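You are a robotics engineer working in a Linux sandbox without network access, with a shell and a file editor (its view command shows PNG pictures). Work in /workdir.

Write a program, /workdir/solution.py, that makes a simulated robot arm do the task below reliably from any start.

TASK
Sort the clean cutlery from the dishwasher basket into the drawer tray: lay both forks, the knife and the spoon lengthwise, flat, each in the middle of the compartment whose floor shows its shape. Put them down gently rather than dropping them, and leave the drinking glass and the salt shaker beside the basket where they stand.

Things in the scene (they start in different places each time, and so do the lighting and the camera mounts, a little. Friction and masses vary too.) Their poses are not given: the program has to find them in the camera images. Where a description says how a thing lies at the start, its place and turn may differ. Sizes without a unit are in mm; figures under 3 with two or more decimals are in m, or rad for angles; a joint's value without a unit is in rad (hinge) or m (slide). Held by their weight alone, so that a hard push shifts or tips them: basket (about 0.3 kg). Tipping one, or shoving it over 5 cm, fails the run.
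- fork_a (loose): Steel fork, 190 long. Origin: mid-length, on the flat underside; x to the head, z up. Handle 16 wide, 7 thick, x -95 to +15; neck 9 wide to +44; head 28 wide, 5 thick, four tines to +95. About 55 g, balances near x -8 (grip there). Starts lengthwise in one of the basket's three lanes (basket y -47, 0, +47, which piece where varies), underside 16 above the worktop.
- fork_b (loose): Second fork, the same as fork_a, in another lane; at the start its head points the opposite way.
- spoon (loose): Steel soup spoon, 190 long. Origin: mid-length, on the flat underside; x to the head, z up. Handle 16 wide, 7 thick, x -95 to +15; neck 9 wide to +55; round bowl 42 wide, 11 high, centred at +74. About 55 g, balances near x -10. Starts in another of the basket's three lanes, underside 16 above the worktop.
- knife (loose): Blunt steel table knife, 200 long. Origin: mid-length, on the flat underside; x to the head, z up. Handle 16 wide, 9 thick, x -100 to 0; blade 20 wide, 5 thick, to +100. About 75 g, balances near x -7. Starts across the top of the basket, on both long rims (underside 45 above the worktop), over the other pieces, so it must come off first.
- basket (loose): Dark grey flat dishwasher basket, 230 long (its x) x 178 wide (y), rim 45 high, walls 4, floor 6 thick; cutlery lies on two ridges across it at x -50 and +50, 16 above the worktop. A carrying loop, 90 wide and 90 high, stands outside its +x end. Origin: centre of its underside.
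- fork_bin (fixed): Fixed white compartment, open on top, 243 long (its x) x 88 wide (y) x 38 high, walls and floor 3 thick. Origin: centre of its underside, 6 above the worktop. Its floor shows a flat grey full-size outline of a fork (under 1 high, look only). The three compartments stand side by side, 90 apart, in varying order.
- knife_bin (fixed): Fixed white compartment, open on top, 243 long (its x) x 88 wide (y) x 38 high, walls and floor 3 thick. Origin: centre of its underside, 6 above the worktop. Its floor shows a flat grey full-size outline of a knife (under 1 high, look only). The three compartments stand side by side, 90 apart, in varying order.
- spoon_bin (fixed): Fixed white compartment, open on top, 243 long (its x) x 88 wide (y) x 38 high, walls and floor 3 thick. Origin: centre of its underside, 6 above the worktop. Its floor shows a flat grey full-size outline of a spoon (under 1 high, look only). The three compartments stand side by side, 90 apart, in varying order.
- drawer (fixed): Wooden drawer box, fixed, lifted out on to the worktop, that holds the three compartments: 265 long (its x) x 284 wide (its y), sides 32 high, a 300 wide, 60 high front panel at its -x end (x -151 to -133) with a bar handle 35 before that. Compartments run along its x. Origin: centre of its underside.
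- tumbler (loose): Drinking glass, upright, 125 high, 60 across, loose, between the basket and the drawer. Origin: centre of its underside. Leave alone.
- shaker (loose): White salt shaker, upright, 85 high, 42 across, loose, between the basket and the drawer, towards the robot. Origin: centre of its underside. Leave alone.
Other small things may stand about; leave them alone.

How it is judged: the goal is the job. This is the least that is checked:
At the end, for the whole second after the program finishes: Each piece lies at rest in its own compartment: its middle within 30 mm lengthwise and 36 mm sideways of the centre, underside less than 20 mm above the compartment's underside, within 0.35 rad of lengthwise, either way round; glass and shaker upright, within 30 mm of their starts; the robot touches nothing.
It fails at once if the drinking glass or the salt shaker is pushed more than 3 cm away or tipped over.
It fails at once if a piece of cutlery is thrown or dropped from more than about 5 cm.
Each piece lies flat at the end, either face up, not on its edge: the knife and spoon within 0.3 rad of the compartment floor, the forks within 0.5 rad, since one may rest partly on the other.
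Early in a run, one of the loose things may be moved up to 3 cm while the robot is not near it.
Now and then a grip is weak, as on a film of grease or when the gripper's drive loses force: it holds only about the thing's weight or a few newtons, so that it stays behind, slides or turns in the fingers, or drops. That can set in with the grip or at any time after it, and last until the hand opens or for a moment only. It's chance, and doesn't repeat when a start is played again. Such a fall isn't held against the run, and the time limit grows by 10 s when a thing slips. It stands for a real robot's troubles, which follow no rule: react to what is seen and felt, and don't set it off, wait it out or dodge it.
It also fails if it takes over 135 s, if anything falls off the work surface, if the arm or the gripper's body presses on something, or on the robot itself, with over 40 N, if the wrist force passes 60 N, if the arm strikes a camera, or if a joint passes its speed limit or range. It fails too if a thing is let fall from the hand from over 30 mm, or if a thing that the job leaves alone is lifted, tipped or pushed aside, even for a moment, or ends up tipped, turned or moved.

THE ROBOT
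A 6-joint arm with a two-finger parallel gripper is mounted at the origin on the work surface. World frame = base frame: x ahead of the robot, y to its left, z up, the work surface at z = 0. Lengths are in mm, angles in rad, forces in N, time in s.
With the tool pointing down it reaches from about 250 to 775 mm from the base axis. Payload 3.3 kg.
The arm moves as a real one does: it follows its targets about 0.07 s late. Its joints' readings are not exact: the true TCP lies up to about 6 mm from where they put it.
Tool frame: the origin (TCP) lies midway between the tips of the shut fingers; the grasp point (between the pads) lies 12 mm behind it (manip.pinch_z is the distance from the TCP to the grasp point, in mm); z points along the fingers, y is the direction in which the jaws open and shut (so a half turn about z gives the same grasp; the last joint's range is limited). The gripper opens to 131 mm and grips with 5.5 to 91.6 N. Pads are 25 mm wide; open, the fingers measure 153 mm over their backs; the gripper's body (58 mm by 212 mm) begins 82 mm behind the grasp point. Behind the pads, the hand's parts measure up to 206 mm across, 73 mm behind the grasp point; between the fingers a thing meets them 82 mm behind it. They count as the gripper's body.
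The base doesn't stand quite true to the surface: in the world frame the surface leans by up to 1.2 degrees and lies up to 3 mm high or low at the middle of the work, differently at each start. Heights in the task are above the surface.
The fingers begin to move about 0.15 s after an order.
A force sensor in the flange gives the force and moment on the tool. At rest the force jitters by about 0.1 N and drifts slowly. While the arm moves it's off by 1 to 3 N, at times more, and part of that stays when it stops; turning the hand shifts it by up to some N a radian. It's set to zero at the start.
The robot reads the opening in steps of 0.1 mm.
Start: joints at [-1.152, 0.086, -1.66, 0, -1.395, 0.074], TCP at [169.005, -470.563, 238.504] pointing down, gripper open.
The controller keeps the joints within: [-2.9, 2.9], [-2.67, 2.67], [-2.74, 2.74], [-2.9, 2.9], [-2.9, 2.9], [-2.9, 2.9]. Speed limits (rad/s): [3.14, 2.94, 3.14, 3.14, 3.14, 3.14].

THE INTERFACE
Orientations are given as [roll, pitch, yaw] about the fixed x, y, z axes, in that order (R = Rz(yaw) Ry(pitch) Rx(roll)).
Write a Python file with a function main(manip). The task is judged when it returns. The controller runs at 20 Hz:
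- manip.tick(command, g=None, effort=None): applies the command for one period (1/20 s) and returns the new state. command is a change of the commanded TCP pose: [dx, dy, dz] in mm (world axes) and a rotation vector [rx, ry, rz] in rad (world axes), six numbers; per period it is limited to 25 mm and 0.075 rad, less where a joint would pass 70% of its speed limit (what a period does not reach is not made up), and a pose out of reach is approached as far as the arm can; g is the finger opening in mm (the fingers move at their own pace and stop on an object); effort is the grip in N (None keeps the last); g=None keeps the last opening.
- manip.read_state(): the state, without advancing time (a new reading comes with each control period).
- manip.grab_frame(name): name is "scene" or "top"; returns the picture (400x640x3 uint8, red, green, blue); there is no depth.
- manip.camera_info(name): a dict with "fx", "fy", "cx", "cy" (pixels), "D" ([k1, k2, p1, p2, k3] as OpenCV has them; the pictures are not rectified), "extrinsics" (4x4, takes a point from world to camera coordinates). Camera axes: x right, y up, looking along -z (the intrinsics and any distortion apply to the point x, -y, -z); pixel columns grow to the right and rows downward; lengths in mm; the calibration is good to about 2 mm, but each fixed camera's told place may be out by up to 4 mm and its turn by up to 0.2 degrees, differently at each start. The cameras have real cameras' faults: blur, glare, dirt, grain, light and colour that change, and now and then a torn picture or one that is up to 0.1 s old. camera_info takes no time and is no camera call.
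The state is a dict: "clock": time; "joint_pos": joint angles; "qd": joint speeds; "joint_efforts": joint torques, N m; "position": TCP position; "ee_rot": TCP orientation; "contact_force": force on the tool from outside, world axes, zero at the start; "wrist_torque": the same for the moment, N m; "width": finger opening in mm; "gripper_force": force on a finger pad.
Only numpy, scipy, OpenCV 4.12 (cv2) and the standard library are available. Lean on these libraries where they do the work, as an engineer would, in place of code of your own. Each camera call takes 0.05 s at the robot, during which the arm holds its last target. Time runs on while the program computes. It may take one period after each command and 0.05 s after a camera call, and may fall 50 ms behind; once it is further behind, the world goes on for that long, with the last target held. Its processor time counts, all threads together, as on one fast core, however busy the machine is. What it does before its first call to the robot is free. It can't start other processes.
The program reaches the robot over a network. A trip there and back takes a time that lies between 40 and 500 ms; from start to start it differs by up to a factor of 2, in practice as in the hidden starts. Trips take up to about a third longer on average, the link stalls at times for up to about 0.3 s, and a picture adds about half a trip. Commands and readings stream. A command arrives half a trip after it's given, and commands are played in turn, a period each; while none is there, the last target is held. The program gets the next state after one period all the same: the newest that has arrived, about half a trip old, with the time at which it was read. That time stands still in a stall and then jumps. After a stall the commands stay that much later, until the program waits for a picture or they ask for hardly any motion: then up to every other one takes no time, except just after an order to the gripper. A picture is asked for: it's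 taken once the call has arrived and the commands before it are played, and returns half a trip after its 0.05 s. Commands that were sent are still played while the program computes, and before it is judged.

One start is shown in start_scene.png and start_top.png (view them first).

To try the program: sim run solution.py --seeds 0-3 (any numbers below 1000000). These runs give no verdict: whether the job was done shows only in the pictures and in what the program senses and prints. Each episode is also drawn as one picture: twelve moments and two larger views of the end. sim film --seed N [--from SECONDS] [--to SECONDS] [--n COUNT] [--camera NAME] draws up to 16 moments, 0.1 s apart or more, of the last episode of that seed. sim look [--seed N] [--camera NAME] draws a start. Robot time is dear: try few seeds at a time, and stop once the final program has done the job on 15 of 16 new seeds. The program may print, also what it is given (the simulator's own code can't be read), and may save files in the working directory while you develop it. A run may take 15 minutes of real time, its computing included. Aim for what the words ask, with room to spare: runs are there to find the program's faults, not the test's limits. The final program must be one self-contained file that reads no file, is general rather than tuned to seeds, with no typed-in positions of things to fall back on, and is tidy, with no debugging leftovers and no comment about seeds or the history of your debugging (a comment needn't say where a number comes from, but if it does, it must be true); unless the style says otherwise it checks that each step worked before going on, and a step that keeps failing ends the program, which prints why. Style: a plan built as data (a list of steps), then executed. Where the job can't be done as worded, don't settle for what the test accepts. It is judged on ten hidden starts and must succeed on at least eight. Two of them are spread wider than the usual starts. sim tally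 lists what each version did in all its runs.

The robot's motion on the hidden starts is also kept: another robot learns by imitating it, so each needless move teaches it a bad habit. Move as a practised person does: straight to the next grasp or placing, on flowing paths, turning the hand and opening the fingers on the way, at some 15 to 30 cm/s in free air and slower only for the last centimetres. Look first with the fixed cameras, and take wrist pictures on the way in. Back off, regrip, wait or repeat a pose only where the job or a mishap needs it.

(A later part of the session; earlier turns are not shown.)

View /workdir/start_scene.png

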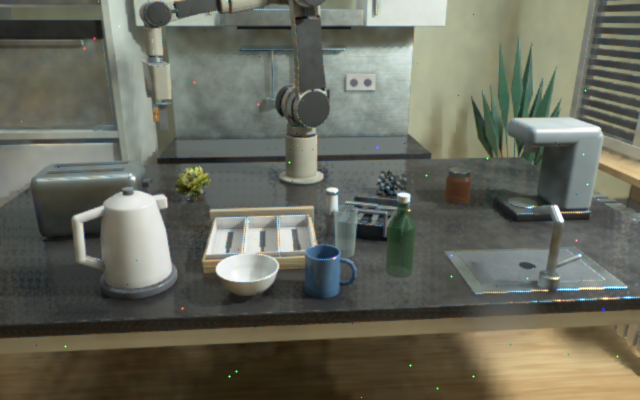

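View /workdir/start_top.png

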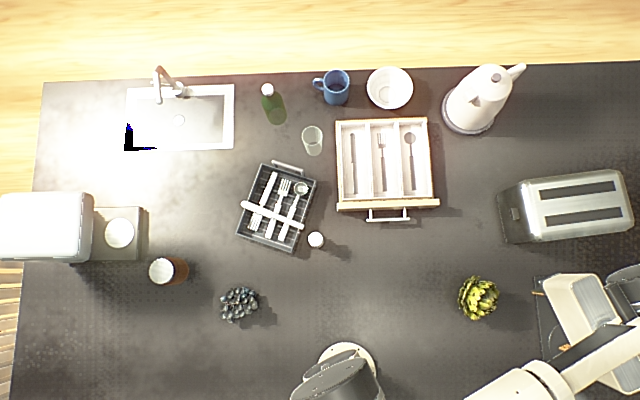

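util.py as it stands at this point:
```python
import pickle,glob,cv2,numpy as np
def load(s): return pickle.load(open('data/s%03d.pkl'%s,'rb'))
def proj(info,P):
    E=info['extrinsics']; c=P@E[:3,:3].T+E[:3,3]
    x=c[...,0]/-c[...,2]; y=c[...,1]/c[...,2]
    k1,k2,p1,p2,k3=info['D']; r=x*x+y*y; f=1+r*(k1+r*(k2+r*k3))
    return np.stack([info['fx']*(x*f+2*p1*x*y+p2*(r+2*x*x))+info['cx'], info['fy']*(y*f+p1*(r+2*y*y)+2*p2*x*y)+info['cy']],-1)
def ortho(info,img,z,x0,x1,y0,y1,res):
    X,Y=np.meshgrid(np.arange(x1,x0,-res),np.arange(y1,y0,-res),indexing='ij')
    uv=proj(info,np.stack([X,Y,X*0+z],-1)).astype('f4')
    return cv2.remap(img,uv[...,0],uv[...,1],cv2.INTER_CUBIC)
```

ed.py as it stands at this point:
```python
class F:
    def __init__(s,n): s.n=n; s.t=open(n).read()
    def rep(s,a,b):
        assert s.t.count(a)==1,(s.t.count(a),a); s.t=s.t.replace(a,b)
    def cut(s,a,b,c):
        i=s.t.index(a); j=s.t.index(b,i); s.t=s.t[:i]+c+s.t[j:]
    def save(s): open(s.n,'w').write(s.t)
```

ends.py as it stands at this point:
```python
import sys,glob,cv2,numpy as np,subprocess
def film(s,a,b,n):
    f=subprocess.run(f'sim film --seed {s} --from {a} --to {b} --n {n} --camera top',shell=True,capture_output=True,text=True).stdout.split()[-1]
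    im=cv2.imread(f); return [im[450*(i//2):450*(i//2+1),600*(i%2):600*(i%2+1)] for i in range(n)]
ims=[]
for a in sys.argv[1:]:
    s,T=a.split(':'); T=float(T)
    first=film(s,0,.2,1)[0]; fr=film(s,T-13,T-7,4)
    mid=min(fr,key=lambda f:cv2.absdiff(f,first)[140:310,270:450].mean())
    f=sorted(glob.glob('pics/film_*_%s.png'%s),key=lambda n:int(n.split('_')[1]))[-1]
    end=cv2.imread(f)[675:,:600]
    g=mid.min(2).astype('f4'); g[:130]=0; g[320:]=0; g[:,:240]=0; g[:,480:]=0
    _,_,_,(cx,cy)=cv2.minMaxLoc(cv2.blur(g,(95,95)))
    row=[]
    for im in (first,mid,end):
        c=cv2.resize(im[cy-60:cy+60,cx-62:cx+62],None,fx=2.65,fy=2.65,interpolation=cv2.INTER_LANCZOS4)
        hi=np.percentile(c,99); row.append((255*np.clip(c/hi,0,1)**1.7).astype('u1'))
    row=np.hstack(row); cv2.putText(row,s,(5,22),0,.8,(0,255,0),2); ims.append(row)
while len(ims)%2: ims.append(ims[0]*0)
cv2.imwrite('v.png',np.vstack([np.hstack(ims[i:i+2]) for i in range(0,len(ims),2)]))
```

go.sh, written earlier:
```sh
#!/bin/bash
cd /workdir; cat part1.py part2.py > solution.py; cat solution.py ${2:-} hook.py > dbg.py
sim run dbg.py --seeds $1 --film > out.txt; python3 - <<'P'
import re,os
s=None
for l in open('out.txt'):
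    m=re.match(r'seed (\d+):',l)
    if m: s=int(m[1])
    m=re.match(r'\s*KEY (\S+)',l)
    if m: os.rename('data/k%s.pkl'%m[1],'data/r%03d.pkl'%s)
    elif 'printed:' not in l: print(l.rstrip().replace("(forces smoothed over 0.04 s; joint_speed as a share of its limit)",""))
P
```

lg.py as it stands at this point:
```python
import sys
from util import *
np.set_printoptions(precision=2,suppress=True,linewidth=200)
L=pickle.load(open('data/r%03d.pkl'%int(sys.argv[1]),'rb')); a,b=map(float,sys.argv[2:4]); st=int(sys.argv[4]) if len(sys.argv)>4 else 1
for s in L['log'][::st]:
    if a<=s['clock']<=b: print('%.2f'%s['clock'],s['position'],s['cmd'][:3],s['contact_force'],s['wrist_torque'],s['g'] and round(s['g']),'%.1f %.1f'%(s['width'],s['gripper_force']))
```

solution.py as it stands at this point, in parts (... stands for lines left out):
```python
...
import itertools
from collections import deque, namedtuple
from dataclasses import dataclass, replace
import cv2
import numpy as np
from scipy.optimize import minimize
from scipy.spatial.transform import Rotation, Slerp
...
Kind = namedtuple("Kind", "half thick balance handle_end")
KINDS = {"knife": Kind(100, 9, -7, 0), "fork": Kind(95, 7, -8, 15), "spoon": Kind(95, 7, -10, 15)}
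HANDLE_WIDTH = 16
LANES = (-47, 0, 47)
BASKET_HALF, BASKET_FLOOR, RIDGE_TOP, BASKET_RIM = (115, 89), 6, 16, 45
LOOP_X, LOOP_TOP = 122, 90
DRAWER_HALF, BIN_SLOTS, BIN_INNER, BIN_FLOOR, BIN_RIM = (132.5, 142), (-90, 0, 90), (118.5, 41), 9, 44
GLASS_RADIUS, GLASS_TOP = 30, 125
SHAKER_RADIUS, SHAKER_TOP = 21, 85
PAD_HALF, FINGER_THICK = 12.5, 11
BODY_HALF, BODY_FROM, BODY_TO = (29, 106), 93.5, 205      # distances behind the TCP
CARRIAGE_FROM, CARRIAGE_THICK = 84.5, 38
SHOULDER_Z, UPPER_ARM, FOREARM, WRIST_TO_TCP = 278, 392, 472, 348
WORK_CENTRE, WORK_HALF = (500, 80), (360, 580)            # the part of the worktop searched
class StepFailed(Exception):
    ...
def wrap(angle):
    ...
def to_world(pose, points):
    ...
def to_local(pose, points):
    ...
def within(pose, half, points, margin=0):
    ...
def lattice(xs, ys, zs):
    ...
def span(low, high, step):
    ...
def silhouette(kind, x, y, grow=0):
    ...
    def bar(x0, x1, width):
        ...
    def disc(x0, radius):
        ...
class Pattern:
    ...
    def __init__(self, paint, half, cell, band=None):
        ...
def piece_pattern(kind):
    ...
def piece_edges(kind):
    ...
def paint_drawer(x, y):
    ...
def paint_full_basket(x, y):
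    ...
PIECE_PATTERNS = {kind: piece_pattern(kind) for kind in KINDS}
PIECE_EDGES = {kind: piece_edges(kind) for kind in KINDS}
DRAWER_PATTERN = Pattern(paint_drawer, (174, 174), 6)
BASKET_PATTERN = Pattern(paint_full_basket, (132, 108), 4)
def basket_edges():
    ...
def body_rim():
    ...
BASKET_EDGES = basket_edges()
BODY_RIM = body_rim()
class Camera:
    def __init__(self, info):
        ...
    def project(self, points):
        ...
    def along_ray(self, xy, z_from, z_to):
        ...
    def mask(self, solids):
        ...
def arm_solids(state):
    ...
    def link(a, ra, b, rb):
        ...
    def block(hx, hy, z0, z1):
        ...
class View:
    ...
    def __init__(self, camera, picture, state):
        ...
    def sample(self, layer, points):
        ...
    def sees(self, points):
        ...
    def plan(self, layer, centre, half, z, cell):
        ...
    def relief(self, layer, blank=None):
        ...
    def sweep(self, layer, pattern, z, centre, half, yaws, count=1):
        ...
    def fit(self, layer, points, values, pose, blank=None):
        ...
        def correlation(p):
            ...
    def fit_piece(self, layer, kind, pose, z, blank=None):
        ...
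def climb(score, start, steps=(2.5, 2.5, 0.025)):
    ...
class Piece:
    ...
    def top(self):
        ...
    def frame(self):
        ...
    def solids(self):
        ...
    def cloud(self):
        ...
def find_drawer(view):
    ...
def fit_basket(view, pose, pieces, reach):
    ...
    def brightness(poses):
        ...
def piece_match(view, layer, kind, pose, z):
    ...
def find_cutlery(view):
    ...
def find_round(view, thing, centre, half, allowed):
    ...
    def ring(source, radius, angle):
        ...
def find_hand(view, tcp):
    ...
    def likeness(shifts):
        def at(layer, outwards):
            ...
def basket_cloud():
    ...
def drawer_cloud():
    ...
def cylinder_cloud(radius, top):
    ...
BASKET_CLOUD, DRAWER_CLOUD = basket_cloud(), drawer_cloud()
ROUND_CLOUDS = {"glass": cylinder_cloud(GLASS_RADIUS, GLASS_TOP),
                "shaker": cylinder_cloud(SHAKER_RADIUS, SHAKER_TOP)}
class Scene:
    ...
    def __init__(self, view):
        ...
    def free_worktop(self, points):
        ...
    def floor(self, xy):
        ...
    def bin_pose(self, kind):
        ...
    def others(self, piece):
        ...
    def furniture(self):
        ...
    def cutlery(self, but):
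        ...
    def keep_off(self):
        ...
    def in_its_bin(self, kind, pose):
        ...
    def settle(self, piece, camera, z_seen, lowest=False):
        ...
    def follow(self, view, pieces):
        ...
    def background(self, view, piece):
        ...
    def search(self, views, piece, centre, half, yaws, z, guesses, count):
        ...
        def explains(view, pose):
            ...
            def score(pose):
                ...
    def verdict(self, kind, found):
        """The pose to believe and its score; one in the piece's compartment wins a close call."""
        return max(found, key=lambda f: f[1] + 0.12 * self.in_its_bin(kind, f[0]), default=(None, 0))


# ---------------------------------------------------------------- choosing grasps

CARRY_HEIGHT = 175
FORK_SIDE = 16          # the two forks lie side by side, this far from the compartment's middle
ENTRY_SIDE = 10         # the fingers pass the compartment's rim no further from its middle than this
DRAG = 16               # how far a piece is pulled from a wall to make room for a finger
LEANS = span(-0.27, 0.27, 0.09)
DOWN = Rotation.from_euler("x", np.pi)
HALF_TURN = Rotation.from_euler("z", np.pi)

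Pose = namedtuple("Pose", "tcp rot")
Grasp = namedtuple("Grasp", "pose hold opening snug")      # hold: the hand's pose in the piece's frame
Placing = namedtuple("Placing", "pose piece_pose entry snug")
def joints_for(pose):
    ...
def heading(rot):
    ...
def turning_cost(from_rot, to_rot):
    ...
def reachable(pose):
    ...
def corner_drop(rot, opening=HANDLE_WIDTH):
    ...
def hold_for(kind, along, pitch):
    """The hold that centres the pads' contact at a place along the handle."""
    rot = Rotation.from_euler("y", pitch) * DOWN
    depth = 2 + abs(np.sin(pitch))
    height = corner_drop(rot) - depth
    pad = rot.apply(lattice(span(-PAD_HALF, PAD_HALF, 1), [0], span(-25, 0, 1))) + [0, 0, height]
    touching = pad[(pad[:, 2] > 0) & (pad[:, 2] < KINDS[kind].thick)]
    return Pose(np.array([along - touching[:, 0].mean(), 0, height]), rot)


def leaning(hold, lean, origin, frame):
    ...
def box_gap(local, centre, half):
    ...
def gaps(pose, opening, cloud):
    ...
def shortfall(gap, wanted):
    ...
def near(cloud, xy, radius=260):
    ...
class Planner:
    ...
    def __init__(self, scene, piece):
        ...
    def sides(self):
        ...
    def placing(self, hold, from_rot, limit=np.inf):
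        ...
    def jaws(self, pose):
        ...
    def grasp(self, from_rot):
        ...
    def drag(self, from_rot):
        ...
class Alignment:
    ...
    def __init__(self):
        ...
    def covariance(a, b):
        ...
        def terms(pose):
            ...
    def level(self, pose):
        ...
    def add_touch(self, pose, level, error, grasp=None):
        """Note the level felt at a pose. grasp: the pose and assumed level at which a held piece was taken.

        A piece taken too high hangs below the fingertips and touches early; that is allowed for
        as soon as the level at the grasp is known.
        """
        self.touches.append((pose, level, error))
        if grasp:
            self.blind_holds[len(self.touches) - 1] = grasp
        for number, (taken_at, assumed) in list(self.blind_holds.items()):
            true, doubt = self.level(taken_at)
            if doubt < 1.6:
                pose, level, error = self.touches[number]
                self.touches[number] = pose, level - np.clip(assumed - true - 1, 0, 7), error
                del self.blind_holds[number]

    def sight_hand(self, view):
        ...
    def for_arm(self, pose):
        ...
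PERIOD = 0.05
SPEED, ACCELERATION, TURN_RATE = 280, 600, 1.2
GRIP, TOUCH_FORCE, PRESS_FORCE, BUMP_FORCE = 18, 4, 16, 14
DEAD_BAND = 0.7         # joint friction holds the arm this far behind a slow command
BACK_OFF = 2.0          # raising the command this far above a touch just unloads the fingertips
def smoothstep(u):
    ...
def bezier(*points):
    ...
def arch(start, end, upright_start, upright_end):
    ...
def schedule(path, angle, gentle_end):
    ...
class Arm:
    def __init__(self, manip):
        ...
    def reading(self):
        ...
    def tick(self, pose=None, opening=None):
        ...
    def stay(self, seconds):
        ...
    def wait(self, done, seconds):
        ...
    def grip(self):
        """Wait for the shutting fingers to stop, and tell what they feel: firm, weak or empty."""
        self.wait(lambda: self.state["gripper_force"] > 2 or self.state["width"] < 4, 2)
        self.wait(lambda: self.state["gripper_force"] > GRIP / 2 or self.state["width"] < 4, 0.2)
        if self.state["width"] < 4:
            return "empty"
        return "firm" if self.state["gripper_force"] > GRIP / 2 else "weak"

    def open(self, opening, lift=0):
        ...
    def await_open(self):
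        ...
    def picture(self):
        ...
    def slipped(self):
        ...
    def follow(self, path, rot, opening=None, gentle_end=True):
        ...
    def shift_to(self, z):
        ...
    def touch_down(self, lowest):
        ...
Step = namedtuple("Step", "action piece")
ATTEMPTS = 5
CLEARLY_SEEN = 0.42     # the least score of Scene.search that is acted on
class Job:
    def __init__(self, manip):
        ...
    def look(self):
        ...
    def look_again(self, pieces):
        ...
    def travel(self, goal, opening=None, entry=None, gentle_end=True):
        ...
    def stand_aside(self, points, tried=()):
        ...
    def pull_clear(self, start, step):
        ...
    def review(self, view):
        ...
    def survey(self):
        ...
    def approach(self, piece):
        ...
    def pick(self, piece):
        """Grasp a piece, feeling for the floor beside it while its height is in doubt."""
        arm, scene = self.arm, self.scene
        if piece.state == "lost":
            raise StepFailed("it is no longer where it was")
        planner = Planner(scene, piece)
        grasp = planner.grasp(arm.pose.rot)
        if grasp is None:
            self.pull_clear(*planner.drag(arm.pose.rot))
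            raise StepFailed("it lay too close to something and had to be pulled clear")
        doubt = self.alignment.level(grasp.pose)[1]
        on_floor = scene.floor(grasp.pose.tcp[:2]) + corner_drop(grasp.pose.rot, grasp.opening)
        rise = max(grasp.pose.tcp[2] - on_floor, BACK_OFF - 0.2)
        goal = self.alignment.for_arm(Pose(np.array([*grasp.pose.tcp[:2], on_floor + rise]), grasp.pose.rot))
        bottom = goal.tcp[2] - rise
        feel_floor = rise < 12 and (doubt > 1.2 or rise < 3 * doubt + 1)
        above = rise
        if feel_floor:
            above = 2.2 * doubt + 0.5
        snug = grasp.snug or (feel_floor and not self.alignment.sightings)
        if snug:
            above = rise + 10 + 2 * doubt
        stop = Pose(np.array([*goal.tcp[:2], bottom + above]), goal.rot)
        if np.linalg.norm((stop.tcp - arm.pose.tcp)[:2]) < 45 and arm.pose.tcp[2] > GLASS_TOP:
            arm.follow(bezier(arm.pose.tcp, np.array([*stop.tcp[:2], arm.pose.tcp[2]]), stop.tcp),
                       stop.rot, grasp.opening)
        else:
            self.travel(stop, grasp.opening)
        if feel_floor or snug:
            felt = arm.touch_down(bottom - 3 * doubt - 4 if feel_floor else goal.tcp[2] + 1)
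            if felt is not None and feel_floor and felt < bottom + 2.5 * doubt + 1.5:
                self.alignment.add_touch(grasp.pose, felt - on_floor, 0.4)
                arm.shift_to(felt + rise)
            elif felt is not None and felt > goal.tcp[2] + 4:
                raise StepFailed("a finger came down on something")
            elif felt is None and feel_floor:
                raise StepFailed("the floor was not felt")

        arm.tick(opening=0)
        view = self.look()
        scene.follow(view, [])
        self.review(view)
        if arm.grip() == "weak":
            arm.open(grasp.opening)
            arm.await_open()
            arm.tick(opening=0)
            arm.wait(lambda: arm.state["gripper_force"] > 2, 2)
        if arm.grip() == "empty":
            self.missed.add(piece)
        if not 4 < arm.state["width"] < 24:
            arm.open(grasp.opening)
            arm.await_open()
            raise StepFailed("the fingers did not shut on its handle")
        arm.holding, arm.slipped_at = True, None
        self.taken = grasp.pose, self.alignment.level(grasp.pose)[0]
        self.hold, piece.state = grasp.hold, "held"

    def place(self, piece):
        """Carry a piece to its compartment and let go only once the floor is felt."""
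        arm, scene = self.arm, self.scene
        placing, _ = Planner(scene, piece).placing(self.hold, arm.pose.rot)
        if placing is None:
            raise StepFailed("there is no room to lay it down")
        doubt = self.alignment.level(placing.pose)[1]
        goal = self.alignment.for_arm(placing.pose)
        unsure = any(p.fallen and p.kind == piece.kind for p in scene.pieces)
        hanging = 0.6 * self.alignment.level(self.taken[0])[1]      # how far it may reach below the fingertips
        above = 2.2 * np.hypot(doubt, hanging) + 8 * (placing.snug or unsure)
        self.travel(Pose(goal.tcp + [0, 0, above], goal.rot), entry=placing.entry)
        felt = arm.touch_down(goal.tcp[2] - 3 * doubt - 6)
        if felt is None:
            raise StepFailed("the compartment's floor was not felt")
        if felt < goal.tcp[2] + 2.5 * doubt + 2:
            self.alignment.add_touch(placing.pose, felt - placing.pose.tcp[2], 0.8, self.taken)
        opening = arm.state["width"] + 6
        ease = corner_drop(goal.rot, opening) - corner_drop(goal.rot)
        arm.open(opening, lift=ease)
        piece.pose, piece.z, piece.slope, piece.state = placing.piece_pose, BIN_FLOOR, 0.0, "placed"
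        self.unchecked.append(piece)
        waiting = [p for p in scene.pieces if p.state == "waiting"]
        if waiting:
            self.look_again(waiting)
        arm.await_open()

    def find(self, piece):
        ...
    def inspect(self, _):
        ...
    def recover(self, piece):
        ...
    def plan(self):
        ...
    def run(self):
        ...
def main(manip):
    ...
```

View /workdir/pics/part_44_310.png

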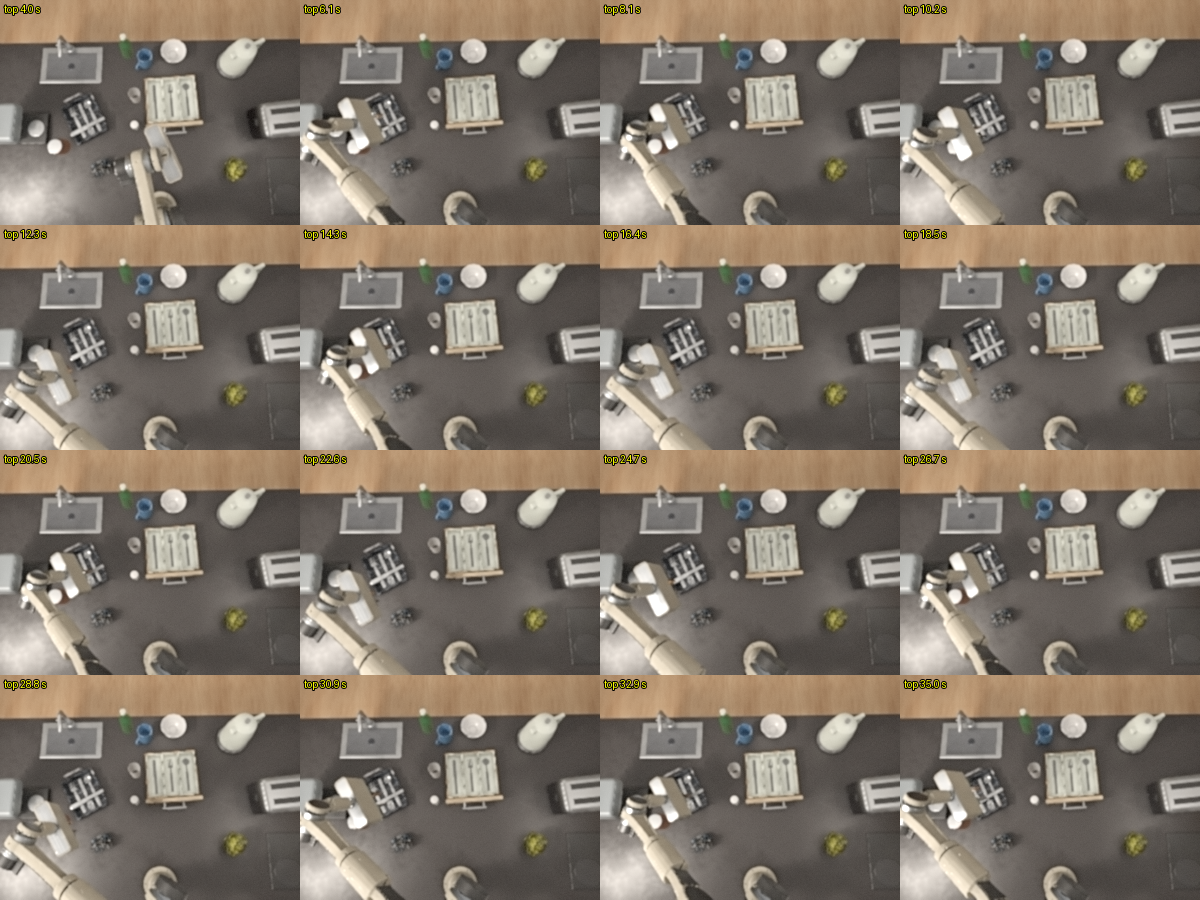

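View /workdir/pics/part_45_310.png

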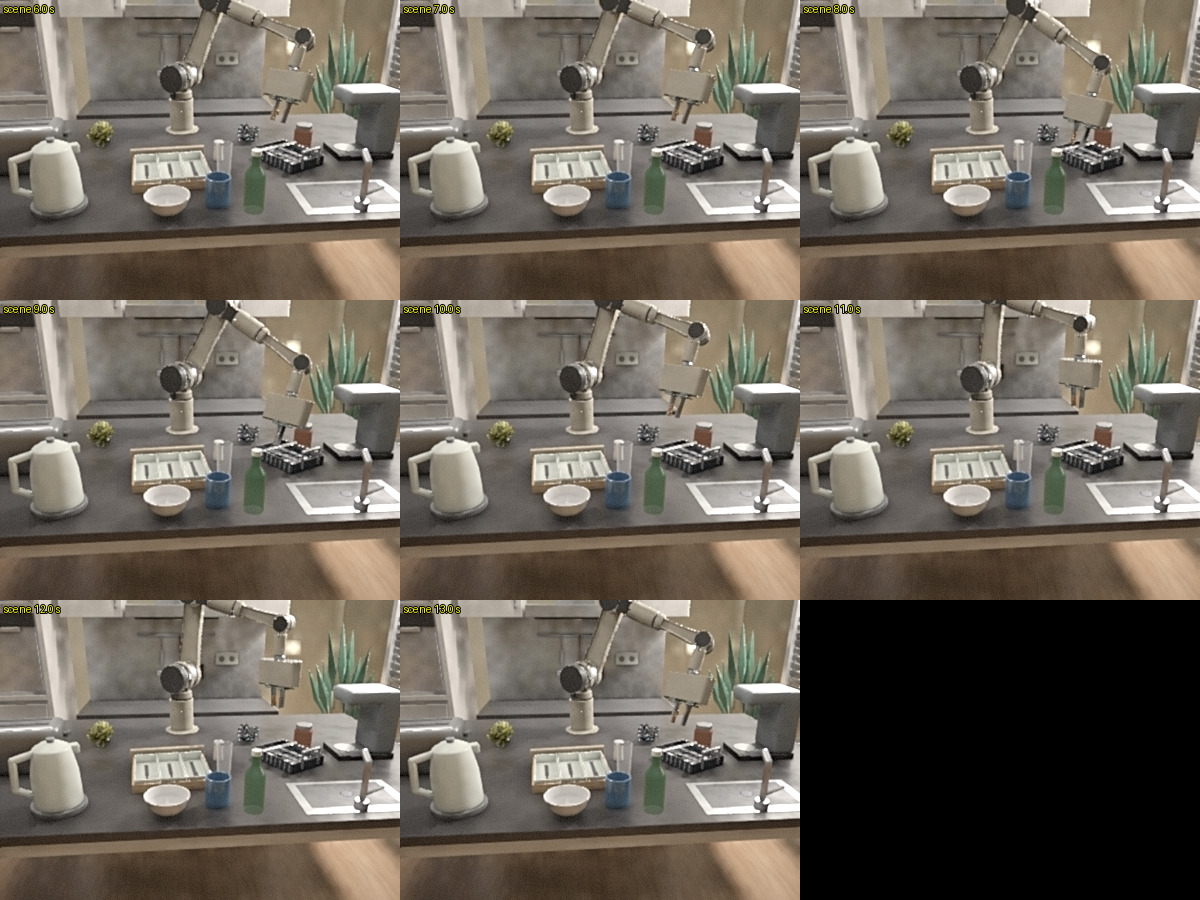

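```bash
cd /workdir && ./go.sh 310-310; python3 lg.py 310 7.5 10.5 2
```

```text
seed 310: ran (36.23 s, 4.56 s of it while the program computed)
  peaks : {'wrist_N': 29.42, 'joint_speed': 0.37}
      1.7 grasp knife tcp [440.1 370.5  47.1] along -20 tilt -0.36 open 50 snug 0
      6.3 grasp knife tcp [440.1 370.5  47.1] along -20 tilt -0.36 open 50 snug 0
    place knife: it slipped from the fingers; trying again
     11.7 found knife [436.7 391.6] yaw 2.08 z 45 slope 0.00 waiting
     12.0 grasp knife tcp [446.4 374.1  47.1] along -20 tilt -0.36 open 50 snug 0
    place knife: it slipped from the fingers; trying again
     17.7 found knife [439.4 392.2] yaw 2.08 z 45 slope 0.00 waiting
     18.0 grasp knife tcp [449.2 374.7  47.1] along -20 tilt -0.36 open 50 snug 0
    pick knife: the fingers did not shut on its handle; trying again
     23.8 found knife [444.8 395.7] yaw 2.09 z 45 slope 0.00 waiting
     24.0 grasp knife tcp [454.8 378.3  47.1] along -20 tilt -0.36 open 50 snug 0
    place knife: it slipped from the fingers; trying again
     29.8 found knife [446.6 396.6] yaw 2.10 z 45 slope 0.00 waiting
     30.1 grasp knife tcp [456.6 379.3  47.1] along -20 tilt -0.36 open 50 snug 0
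    Stopped: pick knife: the fingers did not shut on its handle
    levels
    hand 412:[3.8 4.6] 412:[4.  4.8] 412:[4.2 5. ] 412:[4.2 4.7]
seed 310 drawn, picture: /workdir/pics/film_79_310.png
1 run
7.59 [439.83 370.44  61.86] [ 0.    0.   -0.49] [ 0.06 -0.53 -0.1 ] [ 0.39  0.2  -0.03] 50 50.0 0.0
7.67 [439.96 370.63  58.04] [ 0.    0.   -0.49] [-0.2  -0.71 -0.45] [ 0.41  0.21 -0.05] 50 50.0 0.0
7.71 [439.92 370.6   56.84] [0. 0. 0.] [-0.04 -1.02 -0.21] [ 0.37  0.22 -0.06] 0 50.0 0.0
7.81 [440.24 371.02  54.03] [0. 0. 0.] [-0.58 -0.29  0.29] [ 0.38  0.22 -0.05] None 50.0 0.0
8.56 [440.74 370.42  48.18] [0.   0.   1.22] [-6.72  1.18 28.92] [-1.08  0.66 -0.37] None 1.4 14.3
8.62 [440.82 370.39  48.23] [0.   0.   3.52] [-7.6   1.19 29.16] [-1.07  0.75 -0.39] None 0.6 14.6
8.78 [440.88 370.41  48.26] [0.   0.   6.44] [-6.59  2.02 28.61] [-0.87  0.53 -0.3 ] None 0.5 14.3
8.87 [440.88 370.41  48.26] [ 0.16 -0.35  9.39] [-6.56  1.91 28.74] [-0.86  0.54 -0.31] None 0.5 14.3
8.93 [440.88 370.4   48.28] [ 0.93 -2.06 12.13] [-6.23  1.76 26.84] [-0.81  0.55 -0.29] None 0.5 13.5
9.05 [440.08 368.97  50.87] [ 2.   -4.47 10.53] [-0.26 -0.16 -0.87] [ 0.4   0.26 -0.01] None 0.5 0.0
9.18 [438.37 367.32  63.53] [ 1.78 -3.96  5.9 ] [-0.29 -0.56 -2.63] [ 0.42  0.31 -0.02] None 0.5 0.0
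9.23 [438.76 367.98  75.02] [ 1.03 -2.29  2.65] [ 0.34 -0.18 -1.15] [ 0.42  0.26 -0.02] None 0.5 0.0
9.32 [440.24 367.79  96.73] [-0.09  0.04  1.21] [-1.12  0.72  0.26] [ 0.49  0.27 -0.03] 38 0.5 0.0
9.45 [444.76 360.18 127.53] [-1.15  0.49  3.22] [-0.68 -0.37  0.95] [ 0.39  0.23 -0.03] 38 0.5 0.0
9.53 [448.19 353.74 140.44] [-4.77  2.01  3.66] [-0.41 -0.75  0.47] [ 0.3   0.23 -0.02] 38 0.5 0.0
9.61 [451.79 348.53 149.28] [-8.21  3.47  2.57] [-0.01 -0.55  0.63] [ 0.3   0.2  -0.01] 38 0.5 0.0
9.77 [453.01 344.17 153.73] [-11.15   4.71   1.49] [-0.29  0.27 -0.19] [ 0.42  0.23 -0.02] 38 0.5 0.0
9.83 [451.78 342.61 154.97] [-12.69   5.36   0.5 ] [ 0.33 -0.07 -1.29] [0.39 0.2  0.02] 38 5.5 0.0
9.88 [449.62 342.06 157.31] [-12.7    5.36  -0.  ] [ 1.15 -1.1  -1.52] [ 0.34  0.17 -0.01] 38 15.0 0.0
9.98 [440.56 347.25 165.42] [-11.39   4.81   0.  ] [ 0.65 -0.82 -1.04] [ 0.35  0.12 -0.01] 38 33.7 0.0
10.10 [419.67 357.28 172.8 ] [-8.71  3.68  0.  ] [ 1.35  0.58 -0.1 ] [0.37 0.13 0.02] 38 37.6 0.0
10.20 [394.86 366.1  175.45] [-6.02  2.54  0.  ] [ 1.02  0.17 -0.08] [ 0.26  0.15 -0.01] 38 38.0 0.0
10.37 [352.22 383.97 177.01] [-3.29  1.39  0.  ] [-0.89 -0.41 -0.08] [0.09 0.08 0.  ] 38 38.0 0.0
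10.43 [338.14 389.65 177.32] [-1.12  0.47  0.  ] [-0.24 -0.22 -0.03] [ 0.04  0.07 -0.01] 38 38.0 0.0
10.50 [323.63 395.19 177.8 ] [0. 0. 0.] [-1.55  0.34 -0.21] [0.01 0.21 0.  ] None 38.0 0.0
```

```bash
cd /workdir && cat > t19.py <<'E'
from util import *
np.set_printoptions(precision=1,suppress=True,linewidth=200)
for s in [*range(1,21),208,310]:
    L=pickle.load(open('data/r%03d.pkl'%s,'rb'))
    b=[(t[0][:2],round(t[2],1)) for t in L['touch'] if t[0][1]>L['scene']['basket'][1]-100][:1]
    d=[(t[0][:2],round(t[2],1)) for t in L['touch'] if t[0][1]<L['scene']['basket'][1]-100][:1]
    E=np.array(L['info']['extrinsics'])
    print(s,b,d,[x[1] for x in L['sight'][:2]], -E[:3,:3].T@E[:3,3])
E
python3 t19.py | sed 's/array//g; s/np.float64//g'; python3 lg.py 310 13 15.5 1 | cut -c1-120 | awk 'NR%2'; python3 lg.py 208 7.5 9.5 1 | cut -c1-120
```

```text
1 [(([438.4, 381.6]), (-1.3))] [(([659.3, -26.8]), (-3.3))] [([0.4, 8.2]), ([ 6.7, -0.8])] [ 305.9   39.8 1205.3]
2 [(([431.9, 310.7]), (0.9))] [(([ 605.9, -200. ]), (-5.7))] [([8.7, 3.6]), ([9.9, 3.6])] [ 291.4   39.7 1203.7]
3 [(([510.7, 283.6]), (-3.2))] [(([ 634.7, -194.3]), (-1.0))] [([5.7, 1.5]), ([6.4, 1.3])] [ 285.1   32.6 1199.7]
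4 [(([498.6, 229.9]), (0.4))] [(([566.5, -36.1]), (0.4))] [([-0.6,  0.2]), ([-0.4,  0.4])] [ 300.9   30.  1211.7]
5 [(([479.9, 223.7]), (0.5))] [(([ 535. , -149.3]), (-6.0))] [([-0.1,  2. ]), ([1.3, 2.4])] [ 295.4   30.5 1192.5]
6 [(([442.8, 298.4]), (2.4))] [(([649.2, -88.9]), (-2.3))] [([-1.7,  1.1]), ([-0.6,  1.2])] [ 340.    20.4 1199.1]
7 [(([500. , 393.8]), (4.9))] [(([490.8,   9.3]), (-1.0))] [([-2.6,  0.9]), ([-1.6,  1.6])] [ 272.2   10.9 1184.3]
8 [(([449.8, 439.7]), (-2.7))] [(([ 581.8, -227.9]), (0.3))] [([3.8, 1.9]), ([3.2, 1.9])] [ 325.3   50.6 1197.1]
9 [(([525.2, 173.3]), (-4.8))] [(([604.1, -50.2]), (0.5))] [([9.2, 2.1]), ([9.1, 2.3])] [ 310.3   46.  1207.6]
10 [(([597.8, 238.7]), (-0.4))] [(([488.1, -30.2]), (-0.4))] [([3.2, 0.2]), ([ 4. , -0.1])] [ 338.1   21.5 1215.6]
11 [(([546.5, 181.7]), (-6.3))] [(([ 431.6, -275.7]), (1.8))] [([-0. ,  1.4]), ([ 0. , -2.6])] [ 283.6   39.  1207.2]
12 [(([447.8, 447.6]), (-5.5))] [(([521.9, -42.1]), (2.0))] [([2.3, 2.3]), ([0.9, 2.9])] [ 289.9   57.  1193.2]
13 [(([522.2, 195.3]), (-1.1))] [(([ 618.6, -165.3]), (-3.1))] [([5.2, 4.1]), ([5. , 4.3])] [ 333.3   29.  1209.1]
14 [(([485.9, 295.8]), (-4.1))] [(([ 545.4, -139. ]), (0.8))] [([-0.6,  6.6]), ([2. , 3.5])] [ 305.4   45.9 1196.4]
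15 [(([492.7, 168.8]), (-2.4))] [(([586.1, -31.1]), (-5.0))] [([2. , 4.9]), ([1.5, 5.6])] [ 287.    24.9 1202.3]
16 [(([427.6, 239.7]), (-0.5))] [(([525.6, -99.9]), (1.8))] [([ 0.4, -0.9]), ([ 0.2, -0.9])] [ 301.    26.4 1206.4]
17 [(([566.9, 233.4]), (2.2))] [(([ 495.6, -134.9]), (-1.8))] [([-1.6,  6.3]), ([-1.1,  6.2])] [ 318.8   31.4 1191.9]
18 [(([449.7, 189.7]), (-0.4))] [(([627.6, -91.6]), (1.2))] [([4.6, 1.7]), ([4. , 2.7])] [ 285.    18.  1204.4]
19 [(([423. , 393.5]), (0.4))] [(([484.5,  -6.2]), (-2.6))] [([2.2, 6.5]), ([4.7, 2.4])] [ 303.9   18.2 1198.6]
20 [(([441.1, 319.1]), (-5.2))] [(([586.1, -70.6]), (2.6))] [([2.8, 1. ]), ([3. , 1.1])] [ 303.    71.1 1204.1]
208 [(([456.5, 396.6]), (2.3))] [(([ 566.6, -247.1]), (-3.8))] [([0.3, 1. ]), ([0.5, 1.8])] [ 329.7   47.2 1184.9]
310 [] [] [([3.8, 4.6]), ([4. , 4.8])] [ 305.9   39.7 1184.1]
13.03 [402.93 381.94 169.19] [ 0.97 -0.27 -9.6 ] [0.28 0.2  1.41] [ 0.31  0.12 -0.01] 50 50.0 0.0
13.12 [417.04 377.21 157.56] [ 0.19 -0.05 -6.7 ] [-0.85 -0.63  0.67] [ 0.34  0.18 -0.03] 50 50.0 0.0
13.21 [429.66 373.55 139.8 ] [ 0.    0.   -4.49] [-0.11 -0.53 -0.32] [ 0.35  0.18 -0.02] 50 50.0 0.0
13.32 [440.49 372.14 115.03] [ 0.    0.   -3.01] [ 0.66 -0.96  0.15] [0.38 0.15 0.02] 50 50.0 0.0
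13.44 [443.01 369.44  89.98] [ 0.    0.   -2.03] [-0.48 -1.24 -1.06] [ 0.35  0.24 -0.04] 50 50.0 0.0
13.53 [443.61 369.83  78.41] [ 0.    0.   -1.32] [-0.26 -0.15  0.16] [ 0.4   0.19 -0.04] 50 50.0 0.0
13.65 [443.46 369.53  65.94] [ 0.   0.  -0.5] [-0.68 -0.07 -0.73] [ 0.38  0.22 -0.05] 50 50.0 0.0
13.73 [443.2  369.18  59.66] [ 0.   0.  -0.5] [-0.09 -0.16 -0.83] [ 0.37  0.23 -0.02] 50 50.0 0.0
13.82 [443.2  369.14  55.05] [0. 0. 0.] [-0.81 -0.3   0.06] [ 0.38  0.22 -0.02] 0 50.0 0.0
13.94 [443.23 369.17  51.34] [0. 0. 0.] [-0.31 -0.34 -0.05] [ 0.38  0.23 -0.03] None 50.0 0.0
14.53 [443.44 368.85  47.95] [0. 0. 0.] [-5.54 -1.24 19.88] [-1.05  0.67 -0.38] None 4.9 13.9
14.64 [444.02 368.79  48.29] [0.   0.   1.83] [-5.12  1.31 23.87] [-0.68  0.48 -0.27] None 0.8 12.3
14.78 [444.05 368.8   48.3 ] [0.   0.   5.02] [-3.46  1.77 24.06] [-0.57  0.15 -0.16] None 0.5 12.1
14.86 [444.05 368.8   48.3 ] [ 0.01 -0.03  8.01] [-3.61  1.71 23.92] [-0.59  0.15 -0.17] None 0.5 12.1
14.97 [444.04 368.81  48.37] [ 0.45 -1.06 10.93] [-3.11  1.27 19.82] [-0.44  0.23 -0.15] None 0.5 10.1
15.02 [443.89 368.57  48.86] [ 1.6  -3.77 13.13] [-1.33  1.18  4.49] [ 0.39  0.32 -0.03] None 0.5 2.6
15.17 [441.47 365.43  60.58] [ 1.99 -4.67  7.87] [-1.13 -1.   -2.42] [ 0.37  0.31 -0.04] None 0.5 0.0
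15.22 [441.72 366.03  69.18] [ 1.5  -3.53  3.94] [-0.69 -0.95 -1.7 ] [ 0.42  0.24 -0.03] None 0.5 0.0
15.38 [443.31 365.73 105.9 ] [ 0.5  -1.18  1.31] [-0.85  1.04 -0.7 ] [ 0.49  0.31 -0.02] None 0.5 0.0
15.47 [446.64 359.7  128.37] [-0.3   0.13  1.76] [-0.38  0.25  0.77] [ 0.38  0.25 -0.03] 38 0.5 0.0
7.53 [444.62 367.53  57.34] [-0.  -0.  -0.5] [ 0.32 -0.08  0.15] [-0.02  0.03 -0.01] 50 50.0 0.0
7.58 [444.8  367.69  54.6 ] [0. 0. 0.] [0.3  0.   0.16] [-0.01  0.01 -0.  ] 0 50.0 0.0
7.63 [444.9  367.78  52.32] [0. 0. 0.] [ 0.43 -0.    0.49] [-0.01  0.03 -0.01] None 50.0 0.0
7.67 [444.9  367.79  50.71] [0. 0. 0.] [ 0.48 -0.06  0.02] [-0.01  0.01 -0.  ] None 50.0 0.0
7.68 [444.89 367.78  50.44] [0. 0. 0.] [ 0.73 -0.12 -0.27] [-0.03  0.03 -0.01] None 50.0 0.0
8.50 [444.95 367.27  43.5 ] [0.   0.   1.22] [ 0.28 -0.05  0.27] [-0.    0.04  0.01] None 15.9 18.0
8.54 [444.99 367.22  43.49] [0.   0.   1.81] [0.21 0.12 0.4 ] [-0.01  0.05 -0.  ] None 15.9 18.0
8.59 [445.03 367.16  43.49] [0.   0.   3.53] [ 0.42 -0.01  0.4 ] [-0.    0.04  0.  ] None 15.9 18.0
8.64 [445.06 367.13  43.5 ] [0.   0.   4.98] [0.42 0.21 0.24] [-0.01  0.04 -0.  ] None 15.9 18.0
8.71 [445.09 367.1   43.5 ] [0.   0.   6.45] [0.36 0.03 0.18] [-0.    0.04  0.01] None 15.9 18.0
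8.76 [445.1  367.08  43.49] [0.   0.   7.95] [0.12 0.06 0.39] [-0.01  0.03 -0.  ] None 15.9 18.0
8.81 [445.11 367.07  43.49] [ 0.04 -0.19  9.42] [0.53 0.22 0.3 ] [-0.01  0.05 -0.01] None 15.9 18.0
8.84 [445.11 367.07  43.49] [ 0.16 -0.82 10.86] [0.52 0.12 0.28] [-0.    0.06 -0.01] None 15.9 18.0
8.87 [445.11 367.07  43.5 ] [ 0.37 -1.87 12.22] [0.43 0.26 0.14] [-0.    0.03 -0.01] None 15.9 18.0
8.92 [445.11 367.07  43.5 ] [ 0.68 -3.44 13.21] [0.52 0.23 0.3 ] [-0.    0.06 -0.01] None 15.9 18.0
8.97 [445.11 367.07  43.5 ] [ 1.03 -5.21 12.74] [ 0.47 -0.    0.18] [ 0.    0.04 -0.  ] None 15.9 18.0
9.02 [445.11 367.07  43.5 ] [ 1.33 -6.74 11.21] [0.66 0.12 0.28] [-0.01  0.05 -0.  ] None 15.9 18.0
9.07 [445.11 367.06  43.5 ] [ 1.62 -8.2   9.62] [0.78 0.57 0.23] [ 0.04 -0.   -0.  ] None 15.9 18.0
9.12 [444.31 366.31  44.05] [ 1.91 -9.72  8.16] [ 0.73  0.44 -1.99] [ 0.04 -0.05 -0.  ] None 15.9 18.0
9.17 [442.73 364.82  46.37] [  2.22 -11.27   6.68] [ 0.02 -0.57 -1.03] [-0.09  0.08 -0.  ] None 15.9 18.0
9.25 [442.34 364.46  54.11] [  2.49 -12.62   5.15] [ 0.2   0.05 -2.53] [-0.03  0.01  0.01] None 15.9 18.0
9.30 [442.66 364.75  62.02] [  2.6  -13.18   3.51] [ 0.06  0.28 -2.6 ] [-0.05  0.01 -0.  ] None 15.9 18.0
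9.35 [443.26 365.2   71.92] [  2.65 -13.46   2.13] [-0.05  0.57 -1.91] [ 0.01 -0.    0.  ] None 15.9 18.0
9.40 [444.12 365.44  82.59] [  2.68 -13.59   0.99] [ 0.01 -0.57  1.85] [-0.08  0.06 -0.  ] None 15.9 18.0
9.45 [445.4  366.    90.76] [  2.68 -13.63   0.14] [ 1.43  1.52 -1.33] [ 0.1  -0.08  0.  ] None 15.9 18.0
9.50 [445.28 364.21  99.08] [  2.68 -13.63   0.  ] [ 0.82  1.65 -3.09] [ 0.08  0.   -0.01] None 15.9 18.0
```

```bash
cd /workdir && cat > e36.py <<'E'
from ed import F
f=F('part2.py')
f.rep("CARRY_HEIGHT = 175\n","CARRY_HEIGHT = 175\nHOLD_DEPTH = 2          # the fingertips reach this far below a piece's underside\n")
f.rep("depth = 2 + abs(np.sin(pitch))","depth = HOLD_DEPTH + abs(np.sin(pitch))")
f.rep("np.clip(assumed - true - 1, 0, 7)","np.clip(assumed - true - HOLD_DEPTH, 0, 7)")
f.rep('''0.2)
        if self.state["width"] < 4:
            return "empty"''','''0.2)
        if self.state["width"] < HANDLE_WIDTH - 2:      # they may be sliding over it
            self.wait(lambda: self.state["width"] < 4, 0.4)
        if self.state["width"] < 4:
            return "empty"''')
f.rep('''        goal = self.alignment.for_arm(Pose(np.array([*grasp.pose.tcp[:2], on_floor + rise]), grasp.pose.rot))
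        bottom = goal.tcp[2] - rise
        feel_floor = rise < 12 and (doubt > 1.2 or rise < 3 * doubt + 1)
''','''        feel_floor = rise < 12 and (doubt > 1.2 or rise < 3 * doubt + 1)
        deeper = 0
        if rise >= 12:      # the floor is out of reach: allow for the doubt, the more after a miss
            deeper = min(0.7 * doubt * (1 + piece.fallen + (piece in self.missed)), 9)
            rise -= deeper
        goal = self.alignment.for_arm(Pose(np.array([*grasp.pose.tcp[:2], on_floor + rise]), grasp.pose.rot))
        bottom = goal.tcp[2] - rise
''')
f.rep("snug = grasp.snug or (feel_floor and not self.alignment.sightings)","snug = grasp.snug or deeper > 5 or (feel_floor and not self.alignment.sightings)")
f.rep("felt > goal.tcp[2] + 4:","felt > goal.tcp[2] + deeper + 4:")
f.rep("self.taken = grasp.pose, self.alignment.level(grasp.pose)[0]\n","self.taken = grasp.pose, self.alignment.level(grasp.pose)[0] - deeper\n")
f.rep("hanging = 0.6 *","hanging = 0.4 *")
f.save()
E
python3 e36.py; cat part1.py part2.py > solution.py; grep -n "def pick" -A62 part2.py; python3 - <<'E'
from solution import *
A=Alignment()
for xy,p in (((440,370),.36),((440,430),0),((600,200),0),((400,480),.7)): print(xy,A.level(Pose(np.array([*xy,45.]),Rotation.from_euler('y',p)*DOWN)))
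E
```

```text
769:    def pick(self, piece):
770-        """Grasp a piece, feeling for the floor beside it while its height is in doubt."""
771-        arm, scene = self.arm, self.scene
772-        if piece.state == "lost":
773-            raise StepFailed("it is no longer where it was")
774-        planner = Planner(scene, piece)
775-        grasp = planner.grasp(arm.pose.rot)
776-        if grasp is None:
777-            self.pull_clear(*planner.drag(arm.pose.rot))
778-            raise StepFailed("it lay too close to something and had to be pulled clear")
779-        doubt = self.alignment.level(grasp.pose)[1]
780-        on_floor = scene.floor(grasp.pose.tcp[:2]) + corner_drop(grasp.pose.rot, grasp.opening)
781-        rise = max(grasp.pose.tcp[2] - on_floor, BACK_OFF - 0.2)
782-        feel_floor = rise < 12 and (doubt > 1.2 or rise < 3 * doubt + 1)
783-        deeper = 0
784-        if rise >= 12:      # the floor is out of reach: allow for the doubt, the more after a miss
785-            deeper = min(0.7 * doubt * (1 + piece.fallen + (piece in self.missed)), 9)
786-            rise -= deeper
787-        goal = self.alignment.for_arm(Pose(np.array([*grasp.pose.tcp[:2], on_floor + rise]), grasp.pose.rot))
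788-        bottom = goal.tcp[2] - rise
789-        above = rise
790-        if feel_floor:
791-            above = 2.2 * doubt + 0.5
792-        snug = grasp.snug or deeper > 5 or (feel_floor and not self.alignment.sightings)
793-        if snug:
794-            above = rise + 10 + 2 * doubt
795-        stop = Pose(np.array([*goal.tcp[:2], bottom + above]), goal.rot)
796-        if np.linalg.norm((stop.tcp - arm.pose.tcp)[:2]) < 45 and arm.pose.tcp[2] > GLASS_TOP:
797-            arm.follow(bezier(arm.pose.tcp, np.array([*stop.tcp[:2], arm.pose.tcp[2]]), stop.tcp),
798-                       stop.rot, grasp.opening)
799-        else:
800-            self.travel(stop, grasp.opening)
801-        if feel_floor or snug:
802-            felt = arm.touch_down(bottom - 3 * doubt - 4 if feel_floor else goal.tcp[2] + 1)
803-            if felt is not None and feel_floor and felt < bottom + 2.5 * doubt + 1.5:
804-                self.alignment.add_touch(grasp.pose, felt - on_floor, 0.4)
805-                arm.shift_to(felt + rise)
806-            elif felt is not None and felt > goal.tcp[2] + deeper + 4:
807-                raise StepFailed("a finger came down on something")
808-            elif felt is None and feel_floor:
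809-                raise StepFailed("the floor was not felt")
810-
811-        arm.tick(opening=0)
812-        view = self.look()
813-        scene.follow(view, [])
814-        self.review(view)
815-        if arm.grip() == "weak":
816-            arm.open(grasp.opening)
817-            arm.await_open()
818-            arm.tick(opening=0)
819-            arm.wait(lambda: arm.state["gripper_force"] > 2, 2)
820-        if arm.grip() == "empty":
821-            self.missed.add(piece)
822-        if not 4 < arm.state["width"] < 24:
823-            arm.open(grasp.opening)
824-            arm.await_open()
825-            raise StepFailed("the fingers did not shut on its handle")
826-        arm.holding, arm.slipped_at = True, None
827-        self.taken = grasp.pose, self.alignment.level(grasp.pose)[0] - deeper
828-        self.hold, piece.state = grasp.hold, "held"
829-
830-    def place(self, piece):
831-        """Carry a piece to its compartment and let go only once the floor is felt."""
(440, 370) (0.0, np.float64(4.345341832140817))
(440, 430) (0.0, np.float64(4.631414470763764))
(600, 200) (0.0, np.float64(3.358571124749333))
(400, 480) (0.0, np.float64(5.485792412462968))
```

```bash
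cd /workdir && cat > inj2.py <<'E'

_level = Alignment.level
Alignment.level = lambda self, pose: (4.0, _level(self, pose)[1]) if not self.touches else _level(self, pose)
E
./go.sh 310-310 inj2.py; sim run solution.py --seeds 310-310 | grep -v drawn;  sim run solution.py --seeds 7-7 | grep -v drawn; sim tally | tail -2; python3 ends.py 310:55 7:50 308:49.3 309:55.5 311:47.9
```

View /workdir/v.png

```text
seed 310: ran (65.02 s, 4.07 s of it while the program computed)
  peaks : {'wrist_N': 33.11, 'joint_speed': 0.7}
      1.7 grasp knife tcp [440.1 370.5  47.1] along -20 tilt -0.36 open 50 snug 0
      6.3 grasp knife tcp [440.1 370.5  47.1] along -20 tilt -0.36 open 50 snug 0
    pick knife: the fingers did not shut on its handle; trying again
     11.6 found knife [450.4 399.9] yaw 2.09 z 45 slope 0.00 waiting
     11.9 grasp knife tcp [460.4 382.5  47.1] along -20 tilt -0.36 open 50 snug 0
     17.9   touch None in 4.2s w 50.0
     27.9   touch 10.9 in 6.2s w 15.6
     28.9 grasp spoon tcp [485.8 364.5  14. ] along -10 tilt 0.00 open 34 snug 0
     32.4   touch 14.0 in 0.3s w 34.8
    pick spoon: the fingers did not shut on its handle; trying again
     36.4 moved 10.3
     36.8 found spoon [495.5 369.4] yaw 0.47 z 16 slope 0.00 waiting
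     36.9 grasp spoon tcp [487.7 362.6  14. ] along -10 tilt 0.00 open 29 snug 0
     39.4   touch 13.9 in 0.4s w 29.6
    pick spoon: the fingers did not shut on its handle; trying again
     43.3 moved 9.6
     43.7 found spoon [495.6 369. ] yaw 0.47 z 16 slope 0.00 waiting
     43.8 no grasp
     50.7   touch 13.7 in 4.9s w 0.5
    pick spoon: it lay too close to something and had to be pulled clear; trying again
    find spoon: the hand bumped into something; trying again
     54.8 moved 14.9
     55.0 found spoon [503.9 357.2] yaw 0.49 z 16 slope 0.00 waiting
     55.3 grasp spoon tcp [475.3 342.   15.4] along -32 tilt -0.12 open 19 snug 1
     60.9   touch 14.5 in 3.5s w 19.8
    Stopped: pick spoon: the fingers did not shut on its handle
    levels 26:-7.4
    hand 412:[4.9 6.8]
seed 310 drawn, picture: /workdir/pics/film_80_310.png
1 run
seed 310: ran (52.32 s, 3.12 s of it while the program computed)
  peaks (forces smoothed over 0.04 s; joint_speed as a share of its limit): {'wrist_N': 20.69, 'joint_speed': 0.7}
  printed:
    pick spoon: the fingers did not shut on its handle; trying again
    pick spoon: the fingers did not shut on its handle; trying again
    pick spoon: the fingers did not shut on its handle; trying again
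    pick spoon: the fingers did not shut on its handle; trying again
    Stopped: pick spoon: the fingers did not shut on its handle
1 run
seed 7: ran (52.14 s, 1.42 s of it while the program computed)
  peaks (forces smoothed over 0.04 s; joint_speed as a share of its limit): {'wrist_N': 23.21, 'joint_speed': 0.53}
  printed:
    All four pieces are in the drawer.
1 run
version 15, dbg.py: 1 runs, on seeds 310; peak wrist force 33 N, highest fall 0 mm, largest shift of a thing to be left alone 0 mm
version 16, solution.py as it stands: 2 runs, on seeds 7,310; peak wrist force 23 N, highest fall 1 mm, largest shift of a thing to be left alone 0 mm
```

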